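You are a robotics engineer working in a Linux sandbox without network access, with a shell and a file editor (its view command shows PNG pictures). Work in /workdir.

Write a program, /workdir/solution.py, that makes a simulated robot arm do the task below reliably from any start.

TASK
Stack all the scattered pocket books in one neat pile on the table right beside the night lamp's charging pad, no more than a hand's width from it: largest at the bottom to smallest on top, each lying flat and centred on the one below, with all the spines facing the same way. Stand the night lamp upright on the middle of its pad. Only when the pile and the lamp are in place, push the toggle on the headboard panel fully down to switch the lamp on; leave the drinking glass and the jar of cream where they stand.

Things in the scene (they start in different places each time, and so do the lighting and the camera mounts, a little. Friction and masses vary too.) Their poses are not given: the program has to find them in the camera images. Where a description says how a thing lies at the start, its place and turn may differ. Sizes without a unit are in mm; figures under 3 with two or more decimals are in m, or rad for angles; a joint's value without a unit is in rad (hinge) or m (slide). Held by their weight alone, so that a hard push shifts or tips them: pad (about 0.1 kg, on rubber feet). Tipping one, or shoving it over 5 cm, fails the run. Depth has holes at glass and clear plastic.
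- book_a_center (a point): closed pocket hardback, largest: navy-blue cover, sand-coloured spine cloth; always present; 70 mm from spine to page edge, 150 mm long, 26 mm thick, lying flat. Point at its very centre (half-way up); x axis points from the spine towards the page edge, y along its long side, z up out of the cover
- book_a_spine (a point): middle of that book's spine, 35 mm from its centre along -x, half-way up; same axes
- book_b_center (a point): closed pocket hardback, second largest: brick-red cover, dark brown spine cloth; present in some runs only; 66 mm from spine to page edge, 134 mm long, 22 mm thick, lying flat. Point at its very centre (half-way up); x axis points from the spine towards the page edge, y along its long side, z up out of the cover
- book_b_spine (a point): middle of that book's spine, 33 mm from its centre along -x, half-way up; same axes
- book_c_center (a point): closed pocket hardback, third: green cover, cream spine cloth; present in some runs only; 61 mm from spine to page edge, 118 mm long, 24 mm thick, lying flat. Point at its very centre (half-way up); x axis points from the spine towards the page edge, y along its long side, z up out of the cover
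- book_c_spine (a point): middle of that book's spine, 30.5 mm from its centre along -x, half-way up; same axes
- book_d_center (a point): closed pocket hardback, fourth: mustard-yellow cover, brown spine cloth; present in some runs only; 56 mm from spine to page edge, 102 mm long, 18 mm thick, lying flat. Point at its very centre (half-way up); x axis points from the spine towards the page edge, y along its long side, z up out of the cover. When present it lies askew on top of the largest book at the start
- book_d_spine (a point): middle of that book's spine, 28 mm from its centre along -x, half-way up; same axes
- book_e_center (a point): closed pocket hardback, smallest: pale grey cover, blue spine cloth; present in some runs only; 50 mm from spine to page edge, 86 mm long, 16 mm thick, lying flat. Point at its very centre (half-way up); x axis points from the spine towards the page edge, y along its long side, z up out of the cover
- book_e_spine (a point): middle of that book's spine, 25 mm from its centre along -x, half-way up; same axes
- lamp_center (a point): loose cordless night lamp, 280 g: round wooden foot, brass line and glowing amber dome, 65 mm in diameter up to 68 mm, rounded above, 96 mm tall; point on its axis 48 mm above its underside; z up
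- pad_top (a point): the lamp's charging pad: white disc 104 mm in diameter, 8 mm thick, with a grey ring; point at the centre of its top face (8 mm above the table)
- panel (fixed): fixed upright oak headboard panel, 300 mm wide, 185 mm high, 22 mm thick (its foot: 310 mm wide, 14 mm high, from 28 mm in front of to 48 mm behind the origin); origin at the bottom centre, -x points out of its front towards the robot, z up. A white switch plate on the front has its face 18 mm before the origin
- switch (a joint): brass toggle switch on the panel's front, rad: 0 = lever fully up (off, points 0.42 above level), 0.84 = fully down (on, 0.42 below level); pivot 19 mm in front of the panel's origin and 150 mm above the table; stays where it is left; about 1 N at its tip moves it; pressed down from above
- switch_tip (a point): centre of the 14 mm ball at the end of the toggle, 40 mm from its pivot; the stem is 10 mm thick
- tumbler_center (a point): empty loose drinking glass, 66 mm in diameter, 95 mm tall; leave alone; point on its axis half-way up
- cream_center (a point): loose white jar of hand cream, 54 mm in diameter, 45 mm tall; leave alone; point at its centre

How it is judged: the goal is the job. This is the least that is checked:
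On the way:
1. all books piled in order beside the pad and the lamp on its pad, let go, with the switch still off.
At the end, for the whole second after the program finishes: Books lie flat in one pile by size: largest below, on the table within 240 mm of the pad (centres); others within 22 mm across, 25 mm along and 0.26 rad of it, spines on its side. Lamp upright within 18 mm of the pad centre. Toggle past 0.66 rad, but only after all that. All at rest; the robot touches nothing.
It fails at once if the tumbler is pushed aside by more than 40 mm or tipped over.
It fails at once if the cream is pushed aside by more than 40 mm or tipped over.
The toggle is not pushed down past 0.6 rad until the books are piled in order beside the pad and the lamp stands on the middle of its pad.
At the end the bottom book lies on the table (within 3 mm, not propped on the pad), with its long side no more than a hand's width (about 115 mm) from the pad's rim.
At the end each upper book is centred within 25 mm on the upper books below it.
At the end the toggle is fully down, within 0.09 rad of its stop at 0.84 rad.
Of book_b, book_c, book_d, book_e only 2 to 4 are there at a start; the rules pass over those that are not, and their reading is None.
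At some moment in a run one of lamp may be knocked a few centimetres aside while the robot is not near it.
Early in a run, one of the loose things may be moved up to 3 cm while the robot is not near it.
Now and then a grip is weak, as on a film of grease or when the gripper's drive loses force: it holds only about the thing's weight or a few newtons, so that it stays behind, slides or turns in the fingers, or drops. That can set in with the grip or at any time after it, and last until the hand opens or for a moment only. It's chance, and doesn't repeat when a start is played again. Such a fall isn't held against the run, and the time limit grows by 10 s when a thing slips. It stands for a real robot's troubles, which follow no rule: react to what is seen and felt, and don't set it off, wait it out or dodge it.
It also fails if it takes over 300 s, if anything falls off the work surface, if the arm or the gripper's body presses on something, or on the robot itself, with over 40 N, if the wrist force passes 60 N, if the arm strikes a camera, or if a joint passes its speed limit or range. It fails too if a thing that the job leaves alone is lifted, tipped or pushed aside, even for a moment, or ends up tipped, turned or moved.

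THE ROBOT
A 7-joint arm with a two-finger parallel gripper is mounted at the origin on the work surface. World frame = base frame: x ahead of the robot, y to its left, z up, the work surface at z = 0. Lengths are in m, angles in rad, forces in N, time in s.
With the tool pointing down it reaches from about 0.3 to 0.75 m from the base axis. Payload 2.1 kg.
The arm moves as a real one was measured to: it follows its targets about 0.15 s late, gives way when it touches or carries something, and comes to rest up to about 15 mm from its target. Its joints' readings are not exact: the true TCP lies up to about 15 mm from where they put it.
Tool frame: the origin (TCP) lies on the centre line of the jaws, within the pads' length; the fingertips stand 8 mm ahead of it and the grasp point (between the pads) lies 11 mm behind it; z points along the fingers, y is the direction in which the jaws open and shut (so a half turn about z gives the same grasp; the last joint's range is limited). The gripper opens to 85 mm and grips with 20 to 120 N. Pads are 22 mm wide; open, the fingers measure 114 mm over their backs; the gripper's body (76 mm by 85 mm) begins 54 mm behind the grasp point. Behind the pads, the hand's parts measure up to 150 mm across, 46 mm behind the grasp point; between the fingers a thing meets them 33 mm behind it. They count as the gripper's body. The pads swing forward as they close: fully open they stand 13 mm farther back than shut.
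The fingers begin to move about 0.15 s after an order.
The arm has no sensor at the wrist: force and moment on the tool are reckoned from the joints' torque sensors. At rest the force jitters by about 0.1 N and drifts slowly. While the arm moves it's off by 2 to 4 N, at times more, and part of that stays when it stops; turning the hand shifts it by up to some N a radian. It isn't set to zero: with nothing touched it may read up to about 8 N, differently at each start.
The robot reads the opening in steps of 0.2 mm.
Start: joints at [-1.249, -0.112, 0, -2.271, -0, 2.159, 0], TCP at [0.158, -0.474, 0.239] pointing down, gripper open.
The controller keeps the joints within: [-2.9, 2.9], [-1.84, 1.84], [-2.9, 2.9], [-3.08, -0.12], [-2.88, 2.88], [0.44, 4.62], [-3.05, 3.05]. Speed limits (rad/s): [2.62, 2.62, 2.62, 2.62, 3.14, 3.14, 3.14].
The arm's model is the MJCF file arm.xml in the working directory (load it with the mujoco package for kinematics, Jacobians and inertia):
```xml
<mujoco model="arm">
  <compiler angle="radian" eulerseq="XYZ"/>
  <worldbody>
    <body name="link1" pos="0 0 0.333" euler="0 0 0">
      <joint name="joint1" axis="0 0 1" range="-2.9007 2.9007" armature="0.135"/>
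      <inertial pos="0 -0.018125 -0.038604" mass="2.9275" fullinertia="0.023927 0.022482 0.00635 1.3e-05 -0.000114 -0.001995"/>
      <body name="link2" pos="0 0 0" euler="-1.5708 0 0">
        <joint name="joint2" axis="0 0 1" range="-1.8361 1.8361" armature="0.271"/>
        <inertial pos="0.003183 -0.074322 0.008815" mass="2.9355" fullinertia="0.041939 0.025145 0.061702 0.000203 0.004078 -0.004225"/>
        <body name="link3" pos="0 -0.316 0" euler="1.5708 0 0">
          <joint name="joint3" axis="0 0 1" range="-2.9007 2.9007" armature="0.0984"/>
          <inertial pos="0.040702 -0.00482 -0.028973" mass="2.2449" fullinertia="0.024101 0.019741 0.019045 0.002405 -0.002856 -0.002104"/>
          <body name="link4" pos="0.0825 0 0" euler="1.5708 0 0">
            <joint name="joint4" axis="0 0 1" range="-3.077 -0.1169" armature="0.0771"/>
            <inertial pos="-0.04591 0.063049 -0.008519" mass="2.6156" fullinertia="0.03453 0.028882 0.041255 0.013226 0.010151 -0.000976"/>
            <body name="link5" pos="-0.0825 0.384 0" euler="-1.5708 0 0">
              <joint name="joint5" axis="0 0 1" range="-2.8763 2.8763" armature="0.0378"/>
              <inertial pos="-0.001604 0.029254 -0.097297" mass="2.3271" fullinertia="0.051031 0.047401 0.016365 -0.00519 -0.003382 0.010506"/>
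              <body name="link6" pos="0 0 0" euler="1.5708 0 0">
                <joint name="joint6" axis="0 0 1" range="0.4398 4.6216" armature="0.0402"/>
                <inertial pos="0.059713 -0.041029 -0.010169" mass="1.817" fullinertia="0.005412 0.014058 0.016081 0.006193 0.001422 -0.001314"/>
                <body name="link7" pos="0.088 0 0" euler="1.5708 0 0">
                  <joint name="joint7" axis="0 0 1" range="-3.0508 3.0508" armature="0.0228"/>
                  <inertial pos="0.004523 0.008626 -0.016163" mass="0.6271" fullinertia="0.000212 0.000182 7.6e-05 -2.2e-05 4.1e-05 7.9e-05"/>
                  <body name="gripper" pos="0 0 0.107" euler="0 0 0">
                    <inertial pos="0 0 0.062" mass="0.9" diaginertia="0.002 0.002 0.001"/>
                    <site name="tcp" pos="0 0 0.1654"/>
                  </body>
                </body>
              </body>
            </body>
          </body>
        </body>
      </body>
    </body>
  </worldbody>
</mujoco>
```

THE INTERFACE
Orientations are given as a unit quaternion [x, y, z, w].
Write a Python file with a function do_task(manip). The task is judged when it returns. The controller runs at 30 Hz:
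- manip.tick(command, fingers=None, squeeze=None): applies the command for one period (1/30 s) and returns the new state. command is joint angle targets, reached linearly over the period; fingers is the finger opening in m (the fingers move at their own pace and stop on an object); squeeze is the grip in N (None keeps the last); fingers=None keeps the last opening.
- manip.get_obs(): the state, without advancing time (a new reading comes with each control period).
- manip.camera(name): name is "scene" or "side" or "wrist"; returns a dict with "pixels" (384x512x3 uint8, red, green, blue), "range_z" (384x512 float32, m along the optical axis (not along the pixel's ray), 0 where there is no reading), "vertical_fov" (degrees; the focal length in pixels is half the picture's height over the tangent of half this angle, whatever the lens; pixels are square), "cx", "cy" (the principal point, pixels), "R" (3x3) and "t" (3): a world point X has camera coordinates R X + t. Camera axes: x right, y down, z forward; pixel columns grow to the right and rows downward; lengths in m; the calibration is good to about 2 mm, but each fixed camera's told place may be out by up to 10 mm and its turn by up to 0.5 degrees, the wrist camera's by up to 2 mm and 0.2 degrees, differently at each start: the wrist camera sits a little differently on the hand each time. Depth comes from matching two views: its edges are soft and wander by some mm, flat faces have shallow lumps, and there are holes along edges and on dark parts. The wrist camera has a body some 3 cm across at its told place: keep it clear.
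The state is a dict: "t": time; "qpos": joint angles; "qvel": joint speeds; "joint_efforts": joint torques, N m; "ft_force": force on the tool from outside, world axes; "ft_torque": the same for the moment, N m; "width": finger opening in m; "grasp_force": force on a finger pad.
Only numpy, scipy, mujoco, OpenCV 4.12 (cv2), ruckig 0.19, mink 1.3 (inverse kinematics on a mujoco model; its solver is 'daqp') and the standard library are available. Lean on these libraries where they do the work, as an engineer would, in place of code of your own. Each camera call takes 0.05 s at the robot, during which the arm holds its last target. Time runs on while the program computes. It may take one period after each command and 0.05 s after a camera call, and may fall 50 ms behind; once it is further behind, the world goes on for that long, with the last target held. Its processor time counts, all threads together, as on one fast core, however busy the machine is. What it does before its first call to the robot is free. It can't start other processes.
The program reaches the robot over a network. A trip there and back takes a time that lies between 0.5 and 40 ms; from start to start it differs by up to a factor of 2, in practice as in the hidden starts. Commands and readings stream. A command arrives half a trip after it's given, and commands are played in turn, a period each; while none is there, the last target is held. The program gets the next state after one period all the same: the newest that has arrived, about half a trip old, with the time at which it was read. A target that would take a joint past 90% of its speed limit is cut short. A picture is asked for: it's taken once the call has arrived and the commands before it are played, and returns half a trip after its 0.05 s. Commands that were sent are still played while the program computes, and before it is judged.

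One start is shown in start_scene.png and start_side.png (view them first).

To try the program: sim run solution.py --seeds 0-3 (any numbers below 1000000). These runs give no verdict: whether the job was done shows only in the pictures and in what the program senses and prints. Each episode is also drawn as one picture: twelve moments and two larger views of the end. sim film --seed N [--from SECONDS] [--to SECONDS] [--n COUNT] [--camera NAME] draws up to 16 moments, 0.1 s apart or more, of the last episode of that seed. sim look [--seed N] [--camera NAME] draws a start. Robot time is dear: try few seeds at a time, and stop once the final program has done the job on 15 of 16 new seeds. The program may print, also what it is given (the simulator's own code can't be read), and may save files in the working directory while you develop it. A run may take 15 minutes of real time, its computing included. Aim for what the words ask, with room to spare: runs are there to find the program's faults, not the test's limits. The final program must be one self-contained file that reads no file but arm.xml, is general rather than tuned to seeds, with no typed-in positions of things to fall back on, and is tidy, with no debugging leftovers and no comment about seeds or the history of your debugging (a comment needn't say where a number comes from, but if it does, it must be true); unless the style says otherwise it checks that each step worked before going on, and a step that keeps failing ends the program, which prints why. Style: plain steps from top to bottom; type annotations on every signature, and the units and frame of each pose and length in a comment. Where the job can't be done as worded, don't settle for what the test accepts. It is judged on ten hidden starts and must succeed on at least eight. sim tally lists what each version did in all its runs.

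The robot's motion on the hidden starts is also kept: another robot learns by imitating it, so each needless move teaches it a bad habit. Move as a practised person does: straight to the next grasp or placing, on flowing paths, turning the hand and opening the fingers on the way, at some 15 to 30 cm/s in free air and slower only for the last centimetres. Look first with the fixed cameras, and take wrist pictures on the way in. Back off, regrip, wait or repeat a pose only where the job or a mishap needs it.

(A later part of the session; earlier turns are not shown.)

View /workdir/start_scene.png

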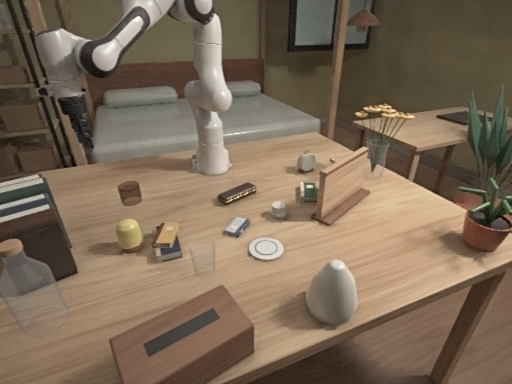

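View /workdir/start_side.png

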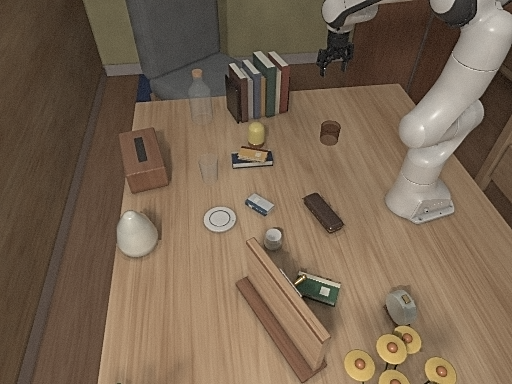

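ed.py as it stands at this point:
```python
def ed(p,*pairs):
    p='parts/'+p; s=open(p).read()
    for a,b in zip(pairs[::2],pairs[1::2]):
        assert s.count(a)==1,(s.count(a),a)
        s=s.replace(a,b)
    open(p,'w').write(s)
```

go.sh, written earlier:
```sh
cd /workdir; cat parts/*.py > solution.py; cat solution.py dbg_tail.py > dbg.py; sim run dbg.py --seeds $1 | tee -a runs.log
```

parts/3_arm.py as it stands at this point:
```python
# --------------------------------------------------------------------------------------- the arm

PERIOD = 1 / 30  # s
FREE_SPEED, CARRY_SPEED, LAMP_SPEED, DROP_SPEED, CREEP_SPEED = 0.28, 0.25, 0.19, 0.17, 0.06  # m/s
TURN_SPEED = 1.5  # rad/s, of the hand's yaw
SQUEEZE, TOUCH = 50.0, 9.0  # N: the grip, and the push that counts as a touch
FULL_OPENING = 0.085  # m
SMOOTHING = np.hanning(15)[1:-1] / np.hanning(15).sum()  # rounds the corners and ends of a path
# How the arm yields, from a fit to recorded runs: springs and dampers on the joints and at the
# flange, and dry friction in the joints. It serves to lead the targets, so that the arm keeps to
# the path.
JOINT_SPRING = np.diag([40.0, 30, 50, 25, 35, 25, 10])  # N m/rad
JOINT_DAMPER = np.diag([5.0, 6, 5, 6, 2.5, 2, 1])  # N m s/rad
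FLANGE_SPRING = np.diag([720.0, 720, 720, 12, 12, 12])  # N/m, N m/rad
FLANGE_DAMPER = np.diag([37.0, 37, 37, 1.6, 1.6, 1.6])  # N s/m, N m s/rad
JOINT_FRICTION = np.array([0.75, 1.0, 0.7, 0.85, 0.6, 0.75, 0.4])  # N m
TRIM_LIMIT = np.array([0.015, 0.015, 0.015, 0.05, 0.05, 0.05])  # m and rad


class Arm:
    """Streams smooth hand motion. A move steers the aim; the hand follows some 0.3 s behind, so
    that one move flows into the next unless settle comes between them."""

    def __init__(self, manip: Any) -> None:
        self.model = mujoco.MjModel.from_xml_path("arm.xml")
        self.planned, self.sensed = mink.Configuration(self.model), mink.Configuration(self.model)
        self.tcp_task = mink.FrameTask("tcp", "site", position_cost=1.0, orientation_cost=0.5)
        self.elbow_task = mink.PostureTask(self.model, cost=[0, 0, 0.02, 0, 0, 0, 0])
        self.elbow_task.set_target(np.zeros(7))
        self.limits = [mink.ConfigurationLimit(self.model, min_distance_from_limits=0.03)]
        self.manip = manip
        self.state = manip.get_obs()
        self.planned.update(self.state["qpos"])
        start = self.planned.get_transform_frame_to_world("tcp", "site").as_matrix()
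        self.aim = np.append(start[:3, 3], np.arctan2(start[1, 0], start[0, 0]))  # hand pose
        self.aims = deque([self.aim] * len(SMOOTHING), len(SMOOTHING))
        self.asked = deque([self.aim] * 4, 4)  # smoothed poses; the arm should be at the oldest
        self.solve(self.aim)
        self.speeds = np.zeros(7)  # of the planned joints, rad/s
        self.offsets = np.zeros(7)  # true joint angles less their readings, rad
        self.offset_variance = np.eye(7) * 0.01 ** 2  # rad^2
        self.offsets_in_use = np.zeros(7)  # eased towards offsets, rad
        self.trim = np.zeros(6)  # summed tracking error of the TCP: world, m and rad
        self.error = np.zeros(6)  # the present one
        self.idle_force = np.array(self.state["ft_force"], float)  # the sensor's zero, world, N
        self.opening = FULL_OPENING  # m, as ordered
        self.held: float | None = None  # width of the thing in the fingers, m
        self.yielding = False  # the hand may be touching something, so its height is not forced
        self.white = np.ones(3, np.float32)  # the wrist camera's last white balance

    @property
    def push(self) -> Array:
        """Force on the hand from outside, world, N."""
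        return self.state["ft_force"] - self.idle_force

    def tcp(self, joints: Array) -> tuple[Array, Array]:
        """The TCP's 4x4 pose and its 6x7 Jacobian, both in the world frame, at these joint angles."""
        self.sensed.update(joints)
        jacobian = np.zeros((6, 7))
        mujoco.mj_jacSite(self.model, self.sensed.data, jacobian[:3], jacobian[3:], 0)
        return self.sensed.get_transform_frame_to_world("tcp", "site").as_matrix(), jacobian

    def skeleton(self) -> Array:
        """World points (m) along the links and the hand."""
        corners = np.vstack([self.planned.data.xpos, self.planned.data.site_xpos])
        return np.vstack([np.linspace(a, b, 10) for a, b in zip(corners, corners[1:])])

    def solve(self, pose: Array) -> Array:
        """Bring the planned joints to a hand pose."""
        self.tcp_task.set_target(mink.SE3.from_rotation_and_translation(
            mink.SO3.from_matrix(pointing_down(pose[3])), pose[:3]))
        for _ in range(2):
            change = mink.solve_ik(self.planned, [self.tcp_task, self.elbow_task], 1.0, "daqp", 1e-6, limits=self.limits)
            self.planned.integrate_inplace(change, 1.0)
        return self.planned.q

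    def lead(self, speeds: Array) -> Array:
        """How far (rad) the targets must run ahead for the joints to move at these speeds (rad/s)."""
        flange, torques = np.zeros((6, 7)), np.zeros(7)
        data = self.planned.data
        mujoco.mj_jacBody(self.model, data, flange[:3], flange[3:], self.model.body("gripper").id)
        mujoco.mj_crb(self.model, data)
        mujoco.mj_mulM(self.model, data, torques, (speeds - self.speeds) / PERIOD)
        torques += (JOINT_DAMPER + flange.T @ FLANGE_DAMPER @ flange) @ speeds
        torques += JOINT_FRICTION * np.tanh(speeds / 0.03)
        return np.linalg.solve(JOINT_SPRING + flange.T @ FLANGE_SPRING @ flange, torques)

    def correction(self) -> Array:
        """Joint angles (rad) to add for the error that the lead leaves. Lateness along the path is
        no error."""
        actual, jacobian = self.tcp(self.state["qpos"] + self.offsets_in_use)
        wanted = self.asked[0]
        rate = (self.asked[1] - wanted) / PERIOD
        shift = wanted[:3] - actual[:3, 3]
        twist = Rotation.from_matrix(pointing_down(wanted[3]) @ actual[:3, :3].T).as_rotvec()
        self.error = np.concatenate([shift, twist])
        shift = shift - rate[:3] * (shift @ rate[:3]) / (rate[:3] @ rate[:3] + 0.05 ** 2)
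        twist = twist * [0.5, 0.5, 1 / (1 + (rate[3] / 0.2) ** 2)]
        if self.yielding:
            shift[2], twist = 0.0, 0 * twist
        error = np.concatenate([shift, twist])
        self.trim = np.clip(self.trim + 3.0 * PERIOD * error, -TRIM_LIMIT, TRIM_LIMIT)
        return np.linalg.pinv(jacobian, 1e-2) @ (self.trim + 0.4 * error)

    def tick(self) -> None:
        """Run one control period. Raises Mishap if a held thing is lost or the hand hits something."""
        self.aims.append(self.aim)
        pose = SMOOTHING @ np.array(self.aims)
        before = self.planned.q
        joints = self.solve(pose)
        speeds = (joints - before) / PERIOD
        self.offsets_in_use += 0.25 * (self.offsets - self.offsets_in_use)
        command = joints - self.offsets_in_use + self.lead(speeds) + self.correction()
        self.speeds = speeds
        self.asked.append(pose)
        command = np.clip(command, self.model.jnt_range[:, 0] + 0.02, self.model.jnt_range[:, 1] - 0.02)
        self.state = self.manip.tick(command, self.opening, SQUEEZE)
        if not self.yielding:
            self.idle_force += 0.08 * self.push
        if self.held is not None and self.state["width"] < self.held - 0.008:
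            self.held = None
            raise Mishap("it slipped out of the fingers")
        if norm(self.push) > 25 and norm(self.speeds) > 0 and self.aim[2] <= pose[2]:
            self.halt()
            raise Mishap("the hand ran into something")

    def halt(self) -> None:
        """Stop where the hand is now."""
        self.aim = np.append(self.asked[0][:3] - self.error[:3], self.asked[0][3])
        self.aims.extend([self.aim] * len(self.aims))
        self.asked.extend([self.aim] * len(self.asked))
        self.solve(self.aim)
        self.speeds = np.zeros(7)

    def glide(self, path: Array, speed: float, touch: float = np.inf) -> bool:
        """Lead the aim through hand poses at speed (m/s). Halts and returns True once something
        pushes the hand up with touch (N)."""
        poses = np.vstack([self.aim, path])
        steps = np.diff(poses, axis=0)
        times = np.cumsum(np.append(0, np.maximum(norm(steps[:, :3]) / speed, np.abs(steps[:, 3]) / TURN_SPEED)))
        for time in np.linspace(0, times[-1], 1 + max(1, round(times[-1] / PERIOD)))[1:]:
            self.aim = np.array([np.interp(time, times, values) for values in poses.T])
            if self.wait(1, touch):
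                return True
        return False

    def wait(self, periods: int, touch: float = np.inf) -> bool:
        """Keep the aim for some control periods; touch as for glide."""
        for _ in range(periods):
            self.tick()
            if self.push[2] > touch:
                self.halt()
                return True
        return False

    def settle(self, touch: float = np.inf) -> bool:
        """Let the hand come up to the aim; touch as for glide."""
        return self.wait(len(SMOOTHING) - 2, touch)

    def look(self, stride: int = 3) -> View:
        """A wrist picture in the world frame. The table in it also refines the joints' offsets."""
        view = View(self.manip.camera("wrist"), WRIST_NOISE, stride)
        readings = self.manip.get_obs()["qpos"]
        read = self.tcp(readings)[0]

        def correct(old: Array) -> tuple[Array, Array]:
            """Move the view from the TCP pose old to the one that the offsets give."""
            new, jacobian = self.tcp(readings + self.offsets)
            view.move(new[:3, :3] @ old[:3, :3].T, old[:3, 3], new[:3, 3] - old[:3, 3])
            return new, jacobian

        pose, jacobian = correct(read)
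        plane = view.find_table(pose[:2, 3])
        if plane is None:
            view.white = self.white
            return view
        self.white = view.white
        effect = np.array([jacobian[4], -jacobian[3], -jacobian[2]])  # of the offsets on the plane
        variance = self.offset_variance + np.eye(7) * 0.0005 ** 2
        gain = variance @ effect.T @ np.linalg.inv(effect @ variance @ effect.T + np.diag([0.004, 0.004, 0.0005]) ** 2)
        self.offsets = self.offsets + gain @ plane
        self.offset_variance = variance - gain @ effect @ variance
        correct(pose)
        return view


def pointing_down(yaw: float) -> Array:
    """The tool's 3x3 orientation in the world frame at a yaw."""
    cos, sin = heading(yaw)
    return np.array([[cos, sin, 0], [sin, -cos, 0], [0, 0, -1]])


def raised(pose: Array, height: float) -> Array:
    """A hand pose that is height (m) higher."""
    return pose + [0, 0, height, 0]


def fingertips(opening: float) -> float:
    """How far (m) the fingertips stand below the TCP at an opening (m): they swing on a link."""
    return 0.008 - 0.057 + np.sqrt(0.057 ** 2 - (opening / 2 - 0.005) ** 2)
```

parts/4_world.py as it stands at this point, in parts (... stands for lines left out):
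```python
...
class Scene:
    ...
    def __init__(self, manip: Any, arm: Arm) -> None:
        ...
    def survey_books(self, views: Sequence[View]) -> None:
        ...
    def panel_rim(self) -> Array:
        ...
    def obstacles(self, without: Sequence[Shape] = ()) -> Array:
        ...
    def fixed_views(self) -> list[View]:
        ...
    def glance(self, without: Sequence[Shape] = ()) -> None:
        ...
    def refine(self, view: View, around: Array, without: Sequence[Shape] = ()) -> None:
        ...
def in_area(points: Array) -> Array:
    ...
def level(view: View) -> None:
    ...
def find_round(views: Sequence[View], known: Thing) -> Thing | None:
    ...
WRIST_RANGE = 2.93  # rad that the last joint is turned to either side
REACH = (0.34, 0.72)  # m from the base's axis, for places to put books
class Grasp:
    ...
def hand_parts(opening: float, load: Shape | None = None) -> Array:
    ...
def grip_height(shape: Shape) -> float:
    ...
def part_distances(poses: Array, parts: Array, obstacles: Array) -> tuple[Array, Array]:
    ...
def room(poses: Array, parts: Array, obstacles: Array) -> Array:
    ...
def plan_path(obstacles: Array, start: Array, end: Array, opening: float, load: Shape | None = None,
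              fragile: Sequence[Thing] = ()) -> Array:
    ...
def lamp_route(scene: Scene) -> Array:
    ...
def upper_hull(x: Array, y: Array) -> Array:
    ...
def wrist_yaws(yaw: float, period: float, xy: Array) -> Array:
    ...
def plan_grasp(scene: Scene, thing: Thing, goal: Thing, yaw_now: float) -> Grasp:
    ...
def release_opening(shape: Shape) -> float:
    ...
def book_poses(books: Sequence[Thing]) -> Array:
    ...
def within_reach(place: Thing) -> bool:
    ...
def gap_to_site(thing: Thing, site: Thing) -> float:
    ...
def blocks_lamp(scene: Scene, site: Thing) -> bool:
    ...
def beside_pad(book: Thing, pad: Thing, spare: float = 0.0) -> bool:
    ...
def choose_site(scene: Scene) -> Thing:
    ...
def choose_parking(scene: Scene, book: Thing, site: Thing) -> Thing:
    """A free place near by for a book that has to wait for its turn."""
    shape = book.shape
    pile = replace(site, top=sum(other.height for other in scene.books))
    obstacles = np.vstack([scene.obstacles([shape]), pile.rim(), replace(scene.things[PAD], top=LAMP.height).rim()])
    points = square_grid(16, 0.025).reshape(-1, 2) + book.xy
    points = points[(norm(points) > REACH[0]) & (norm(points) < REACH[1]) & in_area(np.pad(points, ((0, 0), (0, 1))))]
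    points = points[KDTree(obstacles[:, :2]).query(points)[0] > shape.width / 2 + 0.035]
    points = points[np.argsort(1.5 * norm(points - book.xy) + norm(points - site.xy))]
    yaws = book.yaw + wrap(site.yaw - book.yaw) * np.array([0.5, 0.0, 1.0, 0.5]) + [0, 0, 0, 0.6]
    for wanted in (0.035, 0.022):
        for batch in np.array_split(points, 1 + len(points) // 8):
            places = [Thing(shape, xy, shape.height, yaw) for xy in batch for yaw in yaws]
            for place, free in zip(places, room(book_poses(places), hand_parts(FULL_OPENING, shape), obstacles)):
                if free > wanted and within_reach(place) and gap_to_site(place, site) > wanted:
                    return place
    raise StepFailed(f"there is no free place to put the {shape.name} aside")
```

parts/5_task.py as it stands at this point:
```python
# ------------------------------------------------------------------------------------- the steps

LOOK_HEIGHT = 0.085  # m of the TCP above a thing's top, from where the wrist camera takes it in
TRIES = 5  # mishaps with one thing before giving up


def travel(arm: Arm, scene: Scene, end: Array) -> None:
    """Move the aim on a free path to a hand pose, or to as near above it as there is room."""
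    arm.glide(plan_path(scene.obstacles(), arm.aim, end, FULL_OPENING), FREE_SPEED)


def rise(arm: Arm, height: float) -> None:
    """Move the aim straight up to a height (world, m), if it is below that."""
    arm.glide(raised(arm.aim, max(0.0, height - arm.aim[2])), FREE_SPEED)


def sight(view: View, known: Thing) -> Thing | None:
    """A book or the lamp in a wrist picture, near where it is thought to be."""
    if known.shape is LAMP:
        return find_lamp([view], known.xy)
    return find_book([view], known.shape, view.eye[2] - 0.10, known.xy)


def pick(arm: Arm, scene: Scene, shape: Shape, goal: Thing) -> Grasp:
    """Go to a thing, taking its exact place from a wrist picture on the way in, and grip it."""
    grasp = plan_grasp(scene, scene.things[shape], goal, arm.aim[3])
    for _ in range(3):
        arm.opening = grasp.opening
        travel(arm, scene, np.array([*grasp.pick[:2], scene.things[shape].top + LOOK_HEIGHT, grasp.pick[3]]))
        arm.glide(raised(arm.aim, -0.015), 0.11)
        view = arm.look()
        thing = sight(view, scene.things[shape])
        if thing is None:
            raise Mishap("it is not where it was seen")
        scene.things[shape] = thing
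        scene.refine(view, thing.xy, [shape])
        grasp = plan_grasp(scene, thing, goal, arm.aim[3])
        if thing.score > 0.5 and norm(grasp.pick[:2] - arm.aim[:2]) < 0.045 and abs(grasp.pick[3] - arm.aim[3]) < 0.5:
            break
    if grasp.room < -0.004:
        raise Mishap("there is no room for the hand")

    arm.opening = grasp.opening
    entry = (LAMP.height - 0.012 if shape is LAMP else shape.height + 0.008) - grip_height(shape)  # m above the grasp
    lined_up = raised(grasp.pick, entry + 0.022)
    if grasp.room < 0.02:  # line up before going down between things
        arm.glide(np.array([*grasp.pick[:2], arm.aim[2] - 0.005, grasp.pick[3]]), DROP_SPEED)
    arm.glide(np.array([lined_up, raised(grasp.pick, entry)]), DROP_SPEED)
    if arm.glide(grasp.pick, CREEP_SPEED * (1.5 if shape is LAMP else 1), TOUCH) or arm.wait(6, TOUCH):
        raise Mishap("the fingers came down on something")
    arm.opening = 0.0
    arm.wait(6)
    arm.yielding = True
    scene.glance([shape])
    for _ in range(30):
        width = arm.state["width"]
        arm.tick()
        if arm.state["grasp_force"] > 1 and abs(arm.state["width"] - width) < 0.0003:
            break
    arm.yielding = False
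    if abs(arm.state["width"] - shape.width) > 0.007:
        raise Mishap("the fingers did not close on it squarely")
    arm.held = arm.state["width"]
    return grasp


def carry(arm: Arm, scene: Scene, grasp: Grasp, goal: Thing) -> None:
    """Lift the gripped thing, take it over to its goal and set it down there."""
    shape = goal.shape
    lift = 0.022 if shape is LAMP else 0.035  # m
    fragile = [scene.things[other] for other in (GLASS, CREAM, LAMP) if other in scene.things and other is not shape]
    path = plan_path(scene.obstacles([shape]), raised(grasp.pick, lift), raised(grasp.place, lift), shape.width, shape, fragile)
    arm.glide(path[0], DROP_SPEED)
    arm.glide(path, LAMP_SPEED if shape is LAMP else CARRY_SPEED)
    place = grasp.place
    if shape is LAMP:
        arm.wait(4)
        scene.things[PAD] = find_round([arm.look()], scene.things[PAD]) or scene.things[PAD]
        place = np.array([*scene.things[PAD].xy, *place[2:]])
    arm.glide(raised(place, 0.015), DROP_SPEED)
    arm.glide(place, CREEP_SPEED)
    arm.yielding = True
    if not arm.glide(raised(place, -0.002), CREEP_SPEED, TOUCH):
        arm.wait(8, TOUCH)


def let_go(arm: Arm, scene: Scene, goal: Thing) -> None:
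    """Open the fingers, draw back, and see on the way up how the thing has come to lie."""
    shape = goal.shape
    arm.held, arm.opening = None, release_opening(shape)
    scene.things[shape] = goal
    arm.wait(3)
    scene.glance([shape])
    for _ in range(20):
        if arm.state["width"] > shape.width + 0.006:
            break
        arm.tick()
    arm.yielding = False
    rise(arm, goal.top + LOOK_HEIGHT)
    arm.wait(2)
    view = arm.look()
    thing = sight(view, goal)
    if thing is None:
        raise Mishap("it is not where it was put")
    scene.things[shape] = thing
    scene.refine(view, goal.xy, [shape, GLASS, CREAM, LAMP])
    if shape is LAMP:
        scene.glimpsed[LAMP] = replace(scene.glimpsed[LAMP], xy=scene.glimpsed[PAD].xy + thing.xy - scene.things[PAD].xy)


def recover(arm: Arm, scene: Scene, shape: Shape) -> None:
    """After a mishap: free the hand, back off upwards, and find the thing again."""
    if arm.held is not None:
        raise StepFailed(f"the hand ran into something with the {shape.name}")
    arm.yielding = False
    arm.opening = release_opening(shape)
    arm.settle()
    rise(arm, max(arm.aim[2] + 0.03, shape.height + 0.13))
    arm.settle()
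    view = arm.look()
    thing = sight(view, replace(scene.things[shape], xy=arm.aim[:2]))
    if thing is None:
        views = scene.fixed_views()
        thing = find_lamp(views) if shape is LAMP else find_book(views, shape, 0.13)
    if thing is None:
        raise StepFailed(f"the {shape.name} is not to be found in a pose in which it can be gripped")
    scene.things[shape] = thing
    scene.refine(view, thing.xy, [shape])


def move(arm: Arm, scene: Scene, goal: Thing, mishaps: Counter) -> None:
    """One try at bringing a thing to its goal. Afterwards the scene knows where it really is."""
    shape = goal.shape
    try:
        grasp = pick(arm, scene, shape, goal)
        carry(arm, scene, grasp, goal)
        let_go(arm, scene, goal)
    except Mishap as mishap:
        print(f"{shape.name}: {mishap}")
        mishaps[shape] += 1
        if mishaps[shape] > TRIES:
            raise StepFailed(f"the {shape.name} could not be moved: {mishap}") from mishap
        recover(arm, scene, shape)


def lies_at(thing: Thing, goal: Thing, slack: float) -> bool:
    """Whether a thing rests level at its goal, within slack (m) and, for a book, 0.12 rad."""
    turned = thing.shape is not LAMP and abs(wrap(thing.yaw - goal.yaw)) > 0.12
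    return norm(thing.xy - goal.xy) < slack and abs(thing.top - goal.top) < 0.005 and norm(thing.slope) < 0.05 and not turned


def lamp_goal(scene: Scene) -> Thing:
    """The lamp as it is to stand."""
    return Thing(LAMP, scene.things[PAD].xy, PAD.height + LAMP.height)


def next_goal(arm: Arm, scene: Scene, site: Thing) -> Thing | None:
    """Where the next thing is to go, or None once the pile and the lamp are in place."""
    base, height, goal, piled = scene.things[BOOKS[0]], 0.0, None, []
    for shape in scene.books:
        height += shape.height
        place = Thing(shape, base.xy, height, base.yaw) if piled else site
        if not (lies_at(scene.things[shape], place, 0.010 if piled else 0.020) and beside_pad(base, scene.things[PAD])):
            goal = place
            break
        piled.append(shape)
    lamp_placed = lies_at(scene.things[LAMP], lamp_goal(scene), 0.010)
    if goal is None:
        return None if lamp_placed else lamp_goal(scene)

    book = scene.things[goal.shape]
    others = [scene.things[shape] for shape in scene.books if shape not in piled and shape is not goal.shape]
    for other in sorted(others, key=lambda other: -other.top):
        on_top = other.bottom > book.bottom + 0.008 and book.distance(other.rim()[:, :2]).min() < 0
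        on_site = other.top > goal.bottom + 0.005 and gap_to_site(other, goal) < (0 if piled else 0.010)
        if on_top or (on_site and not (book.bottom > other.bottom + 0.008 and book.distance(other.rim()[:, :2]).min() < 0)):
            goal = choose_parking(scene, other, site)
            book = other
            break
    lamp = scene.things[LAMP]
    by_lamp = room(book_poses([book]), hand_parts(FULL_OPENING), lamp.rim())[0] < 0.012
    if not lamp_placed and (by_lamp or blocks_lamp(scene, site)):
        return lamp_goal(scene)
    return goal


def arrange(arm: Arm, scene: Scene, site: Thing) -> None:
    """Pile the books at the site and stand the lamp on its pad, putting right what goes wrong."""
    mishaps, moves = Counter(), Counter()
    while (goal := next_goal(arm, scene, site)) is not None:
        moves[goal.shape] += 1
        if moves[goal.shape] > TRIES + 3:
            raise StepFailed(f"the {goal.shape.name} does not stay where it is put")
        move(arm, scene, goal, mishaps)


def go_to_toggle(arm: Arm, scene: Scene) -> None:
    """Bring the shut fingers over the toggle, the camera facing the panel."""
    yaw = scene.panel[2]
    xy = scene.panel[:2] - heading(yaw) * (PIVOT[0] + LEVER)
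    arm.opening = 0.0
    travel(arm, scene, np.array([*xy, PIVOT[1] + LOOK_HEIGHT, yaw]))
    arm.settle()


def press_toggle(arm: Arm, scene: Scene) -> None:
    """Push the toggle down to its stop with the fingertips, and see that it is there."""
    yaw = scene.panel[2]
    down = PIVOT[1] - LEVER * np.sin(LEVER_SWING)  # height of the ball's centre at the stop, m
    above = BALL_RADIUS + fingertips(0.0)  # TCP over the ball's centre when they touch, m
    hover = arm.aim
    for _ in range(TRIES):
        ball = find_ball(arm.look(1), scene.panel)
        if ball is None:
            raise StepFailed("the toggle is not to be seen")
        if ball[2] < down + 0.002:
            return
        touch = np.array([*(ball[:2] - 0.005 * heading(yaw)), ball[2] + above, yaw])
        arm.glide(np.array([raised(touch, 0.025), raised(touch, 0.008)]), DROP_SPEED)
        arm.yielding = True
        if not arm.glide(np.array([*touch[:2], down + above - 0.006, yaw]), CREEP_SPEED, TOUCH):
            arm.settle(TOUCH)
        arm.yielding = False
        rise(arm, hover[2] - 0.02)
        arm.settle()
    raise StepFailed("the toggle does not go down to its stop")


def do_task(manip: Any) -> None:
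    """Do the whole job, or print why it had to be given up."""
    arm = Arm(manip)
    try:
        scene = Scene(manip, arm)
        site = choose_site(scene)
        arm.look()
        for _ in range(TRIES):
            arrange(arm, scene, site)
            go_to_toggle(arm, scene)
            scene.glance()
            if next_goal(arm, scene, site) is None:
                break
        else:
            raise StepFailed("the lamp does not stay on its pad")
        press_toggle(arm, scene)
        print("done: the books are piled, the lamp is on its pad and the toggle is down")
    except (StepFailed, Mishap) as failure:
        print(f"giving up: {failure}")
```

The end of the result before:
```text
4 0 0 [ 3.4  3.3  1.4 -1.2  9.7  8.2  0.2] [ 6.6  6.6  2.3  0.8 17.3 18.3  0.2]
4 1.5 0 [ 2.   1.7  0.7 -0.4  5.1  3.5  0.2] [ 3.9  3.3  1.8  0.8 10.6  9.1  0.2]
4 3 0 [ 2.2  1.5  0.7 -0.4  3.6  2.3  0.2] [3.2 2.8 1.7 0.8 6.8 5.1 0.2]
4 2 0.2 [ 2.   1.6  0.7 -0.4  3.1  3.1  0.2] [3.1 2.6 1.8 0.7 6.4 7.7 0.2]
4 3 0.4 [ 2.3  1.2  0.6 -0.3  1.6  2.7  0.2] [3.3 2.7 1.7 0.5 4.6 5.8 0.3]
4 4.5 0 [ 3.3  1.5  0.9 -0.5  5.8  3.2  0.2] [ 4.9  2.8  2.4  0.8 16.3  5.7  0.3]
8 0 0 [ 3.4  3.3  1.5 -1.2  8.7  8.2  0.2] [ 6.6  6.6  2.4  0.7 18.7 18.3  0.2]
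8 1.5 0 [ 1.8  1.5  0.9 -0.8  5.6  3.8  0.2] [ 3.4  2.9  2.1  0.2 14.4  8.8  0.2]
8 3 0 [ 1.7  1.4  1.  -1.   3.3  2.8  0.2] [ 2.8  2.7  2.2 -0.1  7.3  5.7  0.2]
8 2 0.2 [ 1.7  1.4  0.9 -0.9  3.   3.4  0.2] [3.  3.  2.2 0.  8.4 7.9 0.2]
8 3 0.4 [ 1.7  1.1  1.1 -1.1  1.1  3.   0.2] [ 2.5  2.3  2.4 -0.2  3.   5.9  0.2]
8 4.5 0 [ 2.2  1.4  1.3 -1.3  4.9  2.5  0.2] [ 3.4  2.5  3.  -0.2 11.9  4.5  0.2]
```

```bash
cd /workdir; export OPENBLAS_NUM_THREADS=1; python - <<'E'
from ed import ed
ed('3_arm.py',"0.4 * error","0.3 * error",
'''        if norm(self.push) > 25 and norm(self.speeds) > 0 and self.aim[2] <= pose[2]:
''','''        pressed = norm(self.push) > 20 and self.push @ (self.aim - pose)[:3] < 0
        self.pressed_periods = self.pressed_periods + 1 if pressed else 0
        if self.pressed_periods == 2:
''',
"        self.opening = FULL_OPENING  #","        self.pressed_periods = 0  # for how long the hand has been moving against something\n        self.opening = FULL_OPENING  #",
"np.append(self.asked[0][:3] - self.error[:3], self.asked[0][3])","np.append(self.tcp(self.state[\"qpos\"] + self.offsets_in_use)[0][:3, 3], self.asked[0][3])")
ed('4_world.py',"shape.width / 2 + 0.035]","shape.width / 2 + 0.03]","for wanted in (0.035, 0.022):","for wanted in (0.025, 0.015):",
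"room(book_poses(places), hand_parts(FULL_OPENING, shape), obstacles)","room(book_poses(places), hand_parts(release_opening(shape), shape), obstacles)")
ed('5_task.py',"top + LOOK_HEIGHT, grasp.pick[3]]))\n        arm.glide(raised(arm.aim, -0.015), 0.11)","top + LOOK_HEIGHT + 0.01, grasp.pick[3]]))\n        arm.glide(raised(arm.aim, -0.025), 0.11)",
'''    arm.glide(raised(place, 0.015), DROP_SPEED)
    arm.glide(place, CREEP_SPEED)
    arm.yielding = True
    if not arm.glide(raised(place, -0.002), CREEP_SPEED, TOUCH):
        arm.wait(8, TOUCH)
''','''    if arm.glide(raised(place, 0.014), DROP_SPEED, TOUCH) or arm.glide(raised(place, 0.004), CREEP_SPEED, TOUCH):
        return
    arm.yielding = True
    if not arm.glide(raised(place, -0.003), CREEP_SPEED / 2, TOUCH):
        arm.wait(9, TOUCH)
''')
E
bash go.sh 0
```

```text
seed 0: stopped at 47.11 s: the program stopped with an error, or used up its computing time (47.11 s, 0.35 s of it while the program computed)
  peaks (forces smoothed over 0.04 s; joint_speed as a share of its limit): {'wrist_N': 11.7, 'joint_speed': 0.65}
  printed:
    Traceback (most recent call last):
      File "/workdir/dbg.py", line 1308, in do_task
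        _pk.dump((_m.log,_m.pics),open(f'data/run_{key}.pkl','wb'))
        ~~~~~~~~^^^^^^^^^^^^^^^^^^^^^^^^^^^^^^^^^^^^^^^^^^^^^^^^^^^
    OSError: [Errno 27] File too large
    done: the books are piled, the lamp is on its pad and the toggle is down
      0.6 next_goal --> yellow (440,31) z18.0 y120.0 s0.00
      2.9 sight yellow (536,-65) z44.0 y77.0 s0.87 d(-4,4,1.6) -1.0deg
      4.2 pick w54.5 F53 room31 off0 err[-1  0 -1  3  1 -1]
      5.8 carry push[-6.5 -4.5 19.3] err[-1  0 -1  2 -2 -4]
      6.6 sight yellow (441,31) z18.0 y120.0 s0.88 d(1,0,0.0) -0.0deg
      6.6 next_goal --> navy b (585,131) z26.0 y120.0 s0.00
      7.6 sight navy b (549,-81) z26.0 y57.0 s0.88 d(-6,5,0.0) -3.0deg
      9.1 pick w68.7 F57 room17 off0 err[ 0  0 -1  1  1 -1]
     11.0 carry push[-1.7 -3.1  1.5] err[ 1  1 -1  2 -2 -3]
     11.9 sight navy b (583,131) z26.0 y120.0 s0.87 d(-2,-1,0.0) -0.0deg
     11.9 next_goal --> red bo (583,131) z48.0 y120.0 s0.00
     13.7 sight red bo (379,-212) z22.1 y-114.0 s0.88 d(-7,0,0.1) 0.0deg
     15.1 pick w64.6 F55 room60 off0 err[ 0  0 -1  0  1  5]
     17.7 carry push[-1.  -6.5 -0.3] err[ 1  1 -2  0 -4  3]
     18.6 sight red bo (583,128) z48.0 y120.0 s0.78 d(-1,-3,0.0) 0.0deg
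     18.6 next_goal --> green  (583,131) z72.0 y120.0 s0.00
     20.8 sight green  (344,411) z24.0 y105.0 s0.88 d(-3,5,0.0) 0.0deg
     22.2 pick w59.7 F55 room27 off0 err[ 1  0 -1  0  3  4]
     24.8 carry push[-4.   0.6  4.8] err[ 0 -1 -2  2 -6 -6]
     25.7 sight green  (584,132) z72.0 y121.0 s0.88 d(1,2,0.0) 1.0deg
     25.7 next_goal --> yellow (583,131) z90.0 y120.0 s0.00
     26.6 sight yellow (442,30) z18.0 y120.0 s0.86 d(1,-1,0.0) 0.0deg
     28.0 pick w54.5 F53 room32 off0 err[-1  0 -1  0  0  0]
     29.7 carry push[-4.6 -1.7 18.9] err[ 2  0  1  1 -4  0]
     30.5 sight yellow (581,131) z90.0 y120.0 s0.87 d(-2,0,-0.0) 0.0deg
     30.5 next_goal --> grey b (583,131) z106.0 y120.0 s0.00
     31.5 sight grey b (417,149) z16.0 y70.0 s0.91 d(-5,4,0.0) 1.0deg
     32.8 pick w48.2 F52 room60 off0 err[ 0 -1 -2  0  1 -5]
     34.7 carry push[-2.3 -3.9  5.4] err[  1   1  -3   1  -4 -13]
     35.5 sight grey b (583,130) z106.2 y121.0 s0.91 d(-1,-0,0.2) 1.0deg
     35.5 next_goal --> lamp (645,21) z104.0 y0.0 s0.00
     37.4 sight lamp (503,-294) z97.0 y0.0 s0.99 d(-3,3,3.9) 0.0deg
     38.8 pick w62.9 F56 room38 off0 err[-1  1 -1  0  2  3]
     41.8 carry push[-2.1 -1.1  4.4] err[-1  0 -3  0 -3  2]
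     42.8 sight lamp (647,21) z105.4 y0.0 s0.99 d(2,0,1.4) 0.0deg
     42.8 next_goal --> None
     44.8 next_goal --> None
     45.0 find_ball [496.8 413.1 162.4] exp [505. 406.]
     46.9 find_ball [499.5 414.  134.1] exp [505. 406.]
    offsets [  0.  10.   1.  -6.  12. -13.  -0.] t 46.9083
    FINAL ['pad (647,23) z8.0 y0.0 s0.38', 'lamp (647,21) z105.4 y0.0 s0.99', 'jar of (543,270) z45.0 y0.0 s0.60', 'glass (654,-173) z95.0 y0.0 s0.98', 'yellow (581,131) z90.0 y120.0 s0.87', 'navy b (583,131) z26.0 y120.0 s0.87', 'red bo (583,128) z48.0 y120.0 s0.78', 'green  (584,132) z72.0 y121.0 s0.88', 'grey b (583,130) z106.2 y121.0 s0.91']
    key 823309
seed 0 drawn, picture: /workdir/pics/film_39_0.png
1 run
```

View /workdir/pics/film_39_0.png

```bash
cd /workdir; ls -la data/run*
```

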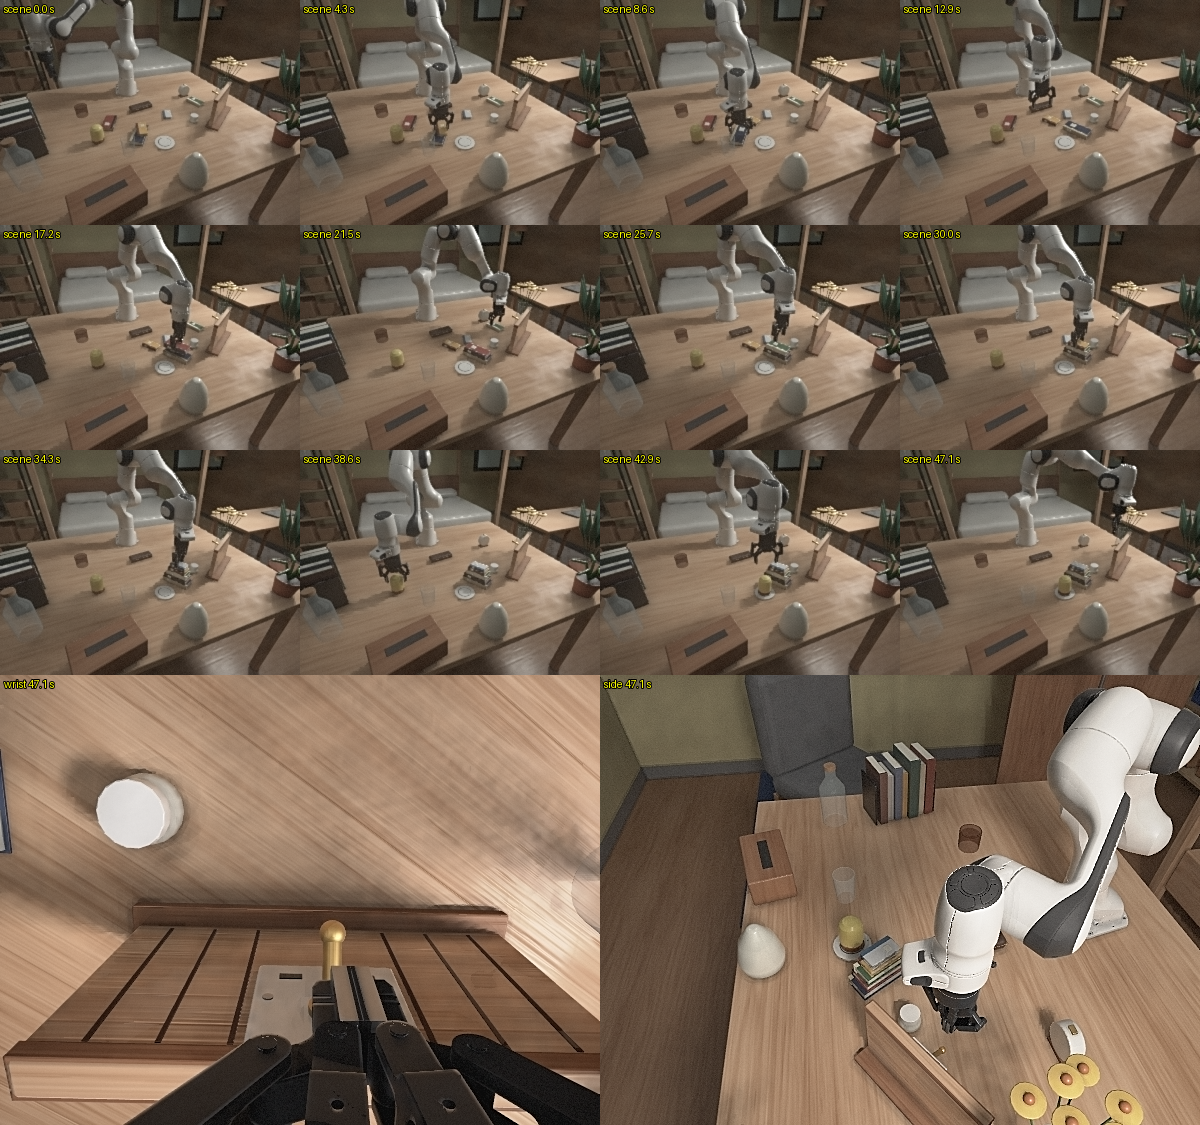

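```text
-rw-r--r-- 1 agent agent 67108864 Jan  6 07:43 data/run_823309.pkl
```

```bash
cd /workdir; rm data/run_*; python - <<'E'
s=open('dbg_tail.py').read()
s=s.replace("_pk.dump((_m.log,_m.pics),open(f'data/run_{key}.pkl','wb'))","P=[(n,t,dict(c,pixels=cv2.imencode('.jpg',c['pixels'],[1,98,cv2.IMWRITE_JPEG_SAMPLING_FACTOR,cv2.IMWRITE_JPEG_SAMPLING_FACTOR_444])[1],range_z=cv2.imencode('.png',np.clip(c['range_z']*2e4,0,65535).astype(np.uint16))[1]),q,o) for n,t,c,q,o in _m.pics]\n        _pk.dump((_m.log,P),open(f'data/run_{key}.pkl','wb'))")
open('dbg_tail.py','w').write(s)
E
bash go.sh 1-4
```

```text
seed 1: ran (45.58 s, 0.42 s of it while the program computed)
  peaks (forces smoothed over 0.04 s; joint_speed as a share of its limit): {'wrist_N': 17.45, 'joint_speed': 0.45}
  printed:
    done: the books are piled, the lamp is on its pad and the toggle is down
      0.5 next_goal --> yellow (521,124) z18.0 y139.5 s0.00
      3.5 sight yellow (419,228) z44.0 y158.0 s0.86 d(-2,3,1.4) -1.0deg
      4.8 pick w54.5 F53 room29 off0 err[-1  0 -2  2  3 -6]
      6.5 carry push[-4.5  0.2  4. ] err[ 0  0 -3  3  0  4]
      7.3 sight yellow (518,125) z18.0 y139.0 s0.87 d(-3,1,0.0) -0.5deg
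      7.3 next_goal --> navy b (613,21) z26.0 y120.0 s0.00
      9.2 sight navy b (410,223) z26.0 y94.0 s0.85 d(-0,-1,0.0) -2.0deg
     10.6 pick w68.7 F57 room38 off0 err[ 0 -1 -2 -1  2  6]
     12.9 carry push[-3.   2.1  4.3] err[ 1  0 -2 -2 -6 -4]
     13.7 sight navy b (612,21) z26.0 y121.0 s0.82 d(-1,0,0.0) 1.0deg
     13.7 next_goal --> green  (612,21) z50.0 y121.0 s0.00
     15.7 sight green  (345,-345) z24.0 y80.0 s0.87 d(-2,-2,-0.5) -1.0deg
     17.1 pick w59.7 F54 room55 off0 err[ 1  0 -2  0  2 -5]
     19.8 carry push[-6.   0.6  9.3] err[-1 -1 -5 -1 -3 17]
     20.6 sight green  (614,21) z49.8 y120.0 s0.86 d(2,-0,-0.2) -1.0deg
     20.6 next_goal --> yellow (612,21) z68.0 y121.0 s0.00
     21.4 sight yellow (520,122) z18.0 y139.0 s0.85 d(2,-3,0.0) 0.0deg
     22.7 pick w54.3 F53 room30 off0 err[-1  0 -3  1 -1 -1]
     24.1 carry push[-7.4 -2.  16.1] err[ 0  0  2  1 -4 13]
     24.9 sight yellow (612,20) z67.9 y121.0 s0.77 d(0,-1,-0.1) 0.0deg
     24.9 next_goal --> grey b (612,21) z84.0 y121.0 s0.00
     26.7 sight grey b (377,363) z16.0 y-165.0 s0.92 d(2,3,0.0) 0.0deg
     27.9 pick w48.2 F51 room54 off0 err[ 0  0 -2  0  2 -2]
     30.7 carry push[2.1 2.  1.2] err[ 1 -1 -1  1 -3 10]
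     31.5 sight grey b (613,20) z83.9 y120.0 s0.90 d(1,-1,-0.1) -1.0deg
     31.5 next_goal --> lamp (682,-106) z104.0 y0.0 s0.00
     33.4 sight lamp (562,-410) z97.2 y0.0 s1.00 d(3,3,1.8) 0.0deg
     34.8 pick w62.7 F58 room35 off0 err[-1  0 -1 -1  1 -2]
     38.6 carry push[-2.7  0.7 10.6] err[ 0  0 -1 -1 -3 -1]
     39.5 sight lamp (682,-109) z105.3 y0.0 s0.99 d(-0,-3,1.3) 0.0deg
     39.5 next_goal --> None
     41.9 next_goal --> None
     42.0 find_ball [523.8 390.4 165. ] exp [525. 393.]
     44.0 find_ball [523.9 391.3 133.4] exp [525. 393.]
    offsets [  0.   8.   2.  -9.   9. -12.   0.] t 43.9583
    FINAL ['pad (684,-106) z8.0 y0.0 s0.34', 'lamp (682,-109) z105.3 y0.0 s0.99', 'jar of (539,259) z45.0 y0.0 s0.31', 'glass (596,-233) z95.0 y0.0 s0.94', 'yellow (612,20) z67.9 y121.0 s0.77', 'navy b (612,21) z26.0 y121.0 s0.82', 'green  (614,21) z49.8 y120.0 s0.86', 'grey b (613,20) z83.9 y120.0 s0.90']
    key 38370
seed 2: ran (45.75 s, 0.48 s of it while the program computed)
  peaks (forces smoothed over 0.04 s; joint_speed as a share of its limit): {'wrist_N': 11.93, 'joint_speed': 0.61}
  printed:
    done: the books are piled, the lamp is on its pad and the toggle is down
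      0.5 next_goal --> yellow (540,138) z18.0 y12.0 s0.00
      3.0 sight yellow (514,10) z43.9 y13.0 s0.87 d(-1,-3,1.8) 1.0deg
      4.4 pick w54.5 F53 room50 off0 err[-1  0 -1  4  2 -1]
      5.9 carry push[-1.5 -1.2  3.5] err[ 1  1 -2  5 -1 -1]
      6.8 sight yellow (537,138) z18.0 y12.0 s0.87 d(-2,0,0.0) 0.0deg
      6.8 next_goal --> navy b (650,25) z26.0 y120.0 s0.00
      7.8 sight navy b (522,8) z26.0 y67.0 s0.87 d(-3,-4,0.0) -2.0deg
      9.3 pick w68.7 F58 room19 off0 err[ 0 -1 -1  0  0  5]
     10.9 carry push[-0.7  0.8  3.4] err[  0   0  -2   0  -3 -24]
     11.8 sight navy b (650,26) z26.0 y122.0 s0.86 d(-0,0,0.0) 2.0deg
     11.8 next_goal --> green  (650,26) z50.0 y122.0 s0.00
     13.5 sight green  (412,-281) z24.0 y85.0 s0.86 d(-2,-5,0.0) -2.0deg
     15.1 pick w59.7 F54 room16 off24 err[ 0  0 -1 -1  2  1]
     18.0 carry push[-8.9  0.5 29.4] err[-2 -1  3 -2 -4 -6]
     18.9 sight green  (653,27) z49.9 y122.0 s0.78 d(3,1,-0.1) 0.0deg
     18.9 next_goal --> yellow (650,26) z68.0 y122.0 s0.00
     20.5 sight yellow (537,137) z18.0 y12.0 s0.86 d(-0,-1,0.0) 0.0deg
     21.8 pick w54.5 F53 room57 off0 err[ 0  0 -2  0  1 -3]
     24.1 carry push[-1.2  1.6  5. ] err[  0   0  -3   0  -3 -25]
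     24.9 sight yellow (649,25) z68.0 y123.0 s0.86 d(-1,-1,0.0) 1.0deg
     24.9 next_goal --> grey b (650,26) z84.0 y122.0 s0.00
     26.6 sight grey b (488,349) z16.0 y100.0 s0.88 d(-2,-2,0.0) 1.0deg
     27.9 pick w48.3 F52 room-0 off5 err[ 0 -1 -1  0  2 -4]
     30.7 carry push[-1.4 -0.5  2.4] err[ 0  1 -2  1 -5 -4]
     31.5 sight grey b (650,25) z84.0 y122.0 s0.89 d(-0,-1,0.0) 0.0deg
     31.5 next_goal --> lamp (700,-118) z104.0 y0.0 s0.00
     33.1 sight lamp (531,-318) z97.1 y0.0 s0.99 d(55,-24,-0.0) 0.0deg
     33.7 sight lamp (531,-318) z97.0 y0.0 s1.00 d(0,-0,-0.1) 0.0deg
     35.2 pick w63.2 F55 room40 off0 err[-1  0 -1  0  5 -1]
     38.5 carry push[-7.5 -1.5 19.9] err[ 0  1  0 -1 -5  4]
     39.4 sight lamp (700,-119) z105.4 y0.0 s0.99 d(-0,-1,1.4) 0.0deg
     39.4 next_goal --> None
     42.0 next_goal --> None
     42.1 find_ball [507.2 424.5 161.5] exp [515. 420.]
     44.0 find_ball [509.2 425.8 133.8] exp [515. 420.]
    offsets [  0.   9.   3.  -6.   6. -13.  -0.] t 44.0417
    FINAL ['pad (702,-118) z8.0 y0.0 s0.39', 'lamp (700,-119) z105.4 y0.0 s0.99', 'jar of (530,238) z45.0 y0.0 s0.71', 'glass (596,-247) z95.0 y0.0 s0.74', 'yellow (649,25) z68.0 y123.0 s0.86', 'navy b (650,26) z26.0 y122.0 s0.86', 'green  (653,27) z49.9 y122.0 s0.78', 'grey b (650,25) z84.0 y122.0 s0.89']
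    key 669085
seed 3: ran (43.13 s, 0.62 s of it while the program computed)
  peaks (forces smoothed over 0.04 s; joint_speed as a share of its limit): {'wrist_N': 14.47, 'joint_speed': 0.54}
  printed:
    done: the books are piled, the lamp is on its pad and the toggle is down
      0.5 next_goal --> yellow (322,164) z18.0 y49.5 s0.00
      3.5 sight yellow (473,183) z43.9 y121.0 s0.88 d(1,-5,2.4) -2.0deg
      4.8 pick w54.5 F53 room44 off0 err[-1  0 -2  2  2  3]
      6.5 carry push[-11.1  -4.5  45. ] err[-3 -1  0  2 -2  6]
      7.2 sight yellow (325,165) z18.0 y49.0 s0.86 d(3,1,0.0) -0.5deg
      7.2 next_goal --> navy b (544,106) z26.0 y-24.0 s0.00
      8.2 sight navy b (483,186) z26.0 y92.0 s0.88 d(-1,-4,0.0) -1.0deg
      9.6 pick w68.7 F58 room53 off0 err[-1  0 -1  1  3  2]
     12.0 carry push[ 0.6 -0.5  0.8] err[ 1 -1 -2  3 -9  3]
     12.8 sight navy b (542,105) z26.0 y-24.0 s0.84 d(-2,-0,0.0) 0.0deg
     12.8 next_goal --> red bo (542,105) z48.0 y-24.0 s0.00
     13.8 sight red bo (465,-69) z22.0 y-41.0 s0.86 d(4,-5,0.0) 1.0deg
     15.2 pick w64.6 F55 room60 off0 err[ 0  0 -2 -3  2 -4]
     16.8 carry push[-9.8 -2.5 18.5] err[ 0  1  3 -2 -4  9]
     17.6 sight red bo (541,104) z47.8 y-24.0 s0.81 d(-1,-1,-0.2) 0.0deg
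     17.6 next_goal --> yellow (542,105) z66.0 y-24.0 s0.00
     18.8 sight yellow (325,164) z18.1 y49.0 s0.87 d(-0,-0,0.0) 0.0deg
     20.1 pick w54.5 F53 room45 off0 err[ 0  0 -2  0  2  3]
     22.0 carry push[-0.3  0.   5.1] err[ 0  0 -2  4 -3 14]
     22.8 sight yellow (542,105) z65.8 y-25.0 s0.88 d(-1,0,-0.2) -1.0deg
     22.8 next_goal --> grey b (542,105) z82.0 y-24.0 s0.00
     24.6 sight grey b (413,-295) z16.0 y-65.0 s0.94 d(-1,-7,0.0) -2.0deg
     25.9 pick w48.2 F51 room54 off0 err[ 0  0 -2 -2  3 -6]
     28.6 carry push[0.1 1.  3.2] err[-1  1 -3  0 -4 17]
     29.4 sight grey b (542,104) z81.8 y-25.0 s0.92 d(0,-1,-0.2) -1.0deg
     29.4 next_goal --> lamp (690,34) z104.0 y0.0 s0.00
     31.3 sight lamp (553,-337) z97.0 y0.0 s1.00 d(2,1,8.8) 0.0deg
     32.7 pick w62.9 F55 room60 off0 err[-1  0 -2  0  2 -4]
     36.1 carry push[-4.9 -3.  14.7] err[ 2  1  1  4 -5  0]
     37.0 sight lamp (691,33) z105.3 y0.0 s1.00 d(1,-1,1.3) 0.0deg
     37.0 next_goal --> None
     39.3 next_goal --> None
     39.5 find_ball [486.6 350.3 162.5] exp [485. 363.]
     41.4 find_ball [487.  351.8 133.3] exp [485. 363.]
    offsets [  0.   8.  -1. -12.   9.  -6.  -0.] t 41.375
    FINAL ['pad (694,34) z8.0 y0.0 s0.40', 'lamp (691,33) z105.3 y0.0 s1.00', 'jar of (693,179) z45.0 y0.0 s0.59', 'glass (603,-220) z95.0 y0.0 s0.96', 'yellow (542,105) z65.8 y-25.0 s0.88', 'navy b (542,105) z26.0 y-24.0 s0.84', 'red bo (541,104) z47.8 y-24.0 s0.81', 'grey b (542,104) z81.8 y-25.0 s0.92']
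    key 715955
seed 4: ran (42.0 s, 0.5 s of it while the program computed)
  peaks (forces smoothed over 0.04 s; joint_speed as a share of its limit): {'wrist_N': 13.08, 'joint_speed': 0.58}
  printed:
    lamp: it slipped out of the fingers
    done: the books are piled, the lamp is on its pad and the toggle is down
      0.5 next_goal --> yellow (508,-210) z18.0 y93.0 s0.00
      2.2 sight yellow (479,-330) z44.0 y51.0 s0.87 d(-4,4,2.4) -3.0deg
      3.5 pick w54.6 F53 room35 off0 err[ 0  0 -2  4  0  0]
      5.0 carry push[1.2 0.7 3.6] err[ 0  1 -2  3 -2 -7]
      5.2 GLANCE moved pad (716,-14) z8.0 y0.0 s0.75 -> pad (708,2) z8.0 y0.0 s0.74
      5.8 sight yellow (508,-210) z18.0 y94.0 s0.88 d(-0,-1,0.0) 1.0deg
      5.8 next_goal --> lamp (708,2) z104.0 y0.0 s0.00
      7.1 sight lamp (526,-445) z97.4 y0.0 s1.00 d(1,-1,9.7) 0.0deg
      8.5 pick w63.2 F55 room44 off0 err[ 0  1 -2  3  0  0]
      9.1 carry MISHAP it slipped out of the fingers
     10.3 sight lamp (521,-446) z97.0 y0.0 s0.99 d(23,-73,-0.4) 0.0deg
     10.3 next_goal --> lamp (708,2) z104.0 y0.0 s0.00
     11.0 sight lamp (523,-445) z97.3 y0.0 s1.00 d(1,1,0.3) 0.0deg
     12.4 pick w62.9 F57 room54 off0 err[-1  0 -2  0  2  4]
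     16.4 carry push[-7.2 -1.9 10. ] err[ 3 -1  1 -2 -5 -5]
     17.2 sight lamp (702,8) z105.5 y0.0 s0.99 d(-5,6,1.5) 0.0deg
     17.2 next_goal --> navy b (617,96) z26.0 y132.0 s0.00
     19.0 sight navy b (499,-329) z26.0 y90.0 s0.88 d(-4,2,0.0) -0.0deg
     20.4 pick w68.9 F58 room13 off0 err[ 0  0 -1  1  1  0]
     23.4 carry push[-2.5 -0.7  5.8] err[ 0 -1 -2  1 -1  9]
     24.3 sight navy b (618,96) z26.0 y131.0 s0.85 d(1,1,0.0) -1.0deg
     24.3 next_goal --> red bo (618,96) z48.0 y131.0 s0.00
     25.3 sight red bo (448,158) z22.0 y-108.0 s0.87 d(-1,3,0.0) 0.0deg
     26.7 pick w64.7 F56 room14 off0 err[ 0  0 -2  0  1 -4]
     29.1 carry push[-1.9  2.6  4.3] err[ 1  0 -3  2 -5 -5]
     29.9 sight red bo (616,97) z48.1 y131.0 s0.83 d(-3,1,0.1) 0.0deg
     29.9 next_goal --> yellow (618,96) z66.0 y131.0 s0.00
     31.4 sight yellow (513,-209) z18.0 y94.0 s0.86 d(5,1,0.0) 0.0deg
     32.7 pick w54.6 F53 room17 off0 err[ 0  1 -2 -2  1 -1]
     35.1 carry push[-0.7 -1.   3.2] err[-1  1 -3 -1 -4 21]
     35.9 sight yellow (618,97) z66.1 y130.0 s0.87 d(-0,1,0.1) -1.0deg
     35.9 next_goal --> None
     38.4 next_goal --> None
     38.5 find_ball [522.8 404.7 162.4] exp [527. 399.]
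     40.4 find_ball [524.3 405.6 134.3] exp [527. 399.]
    offsets [  0.  10.   1.  -0.   9. -18.  -0.] t 40.3667
    FINAL ['pad (706,8) z8.0 y0.0 s0.32', 'lamp (702,8) z105.5 y0.0 s0.99', 'jar of (597,239) z45.0 y0.0 s0.52', 'glass (625,-176) z95.0 y0.0 s0.98', 'yellow (618,97) z66.1 y130.0 s0.87', 'navy b (618,96) z26.0 y131.0 s0.85', 'red bo (616,97) z48.1 y131.0 s0.83']
    key 866993
seed 1 drawn, picture: /workdir/pics/film_43_1.png
seed 2 drawn, picture: /workdir/pics/film_43_2.png
seed 3 drawn, picture: /workdir/pics/film_43_3.png
seed 4 drawn, picture: /workdir/pics/film_43_4.png
4 run
```

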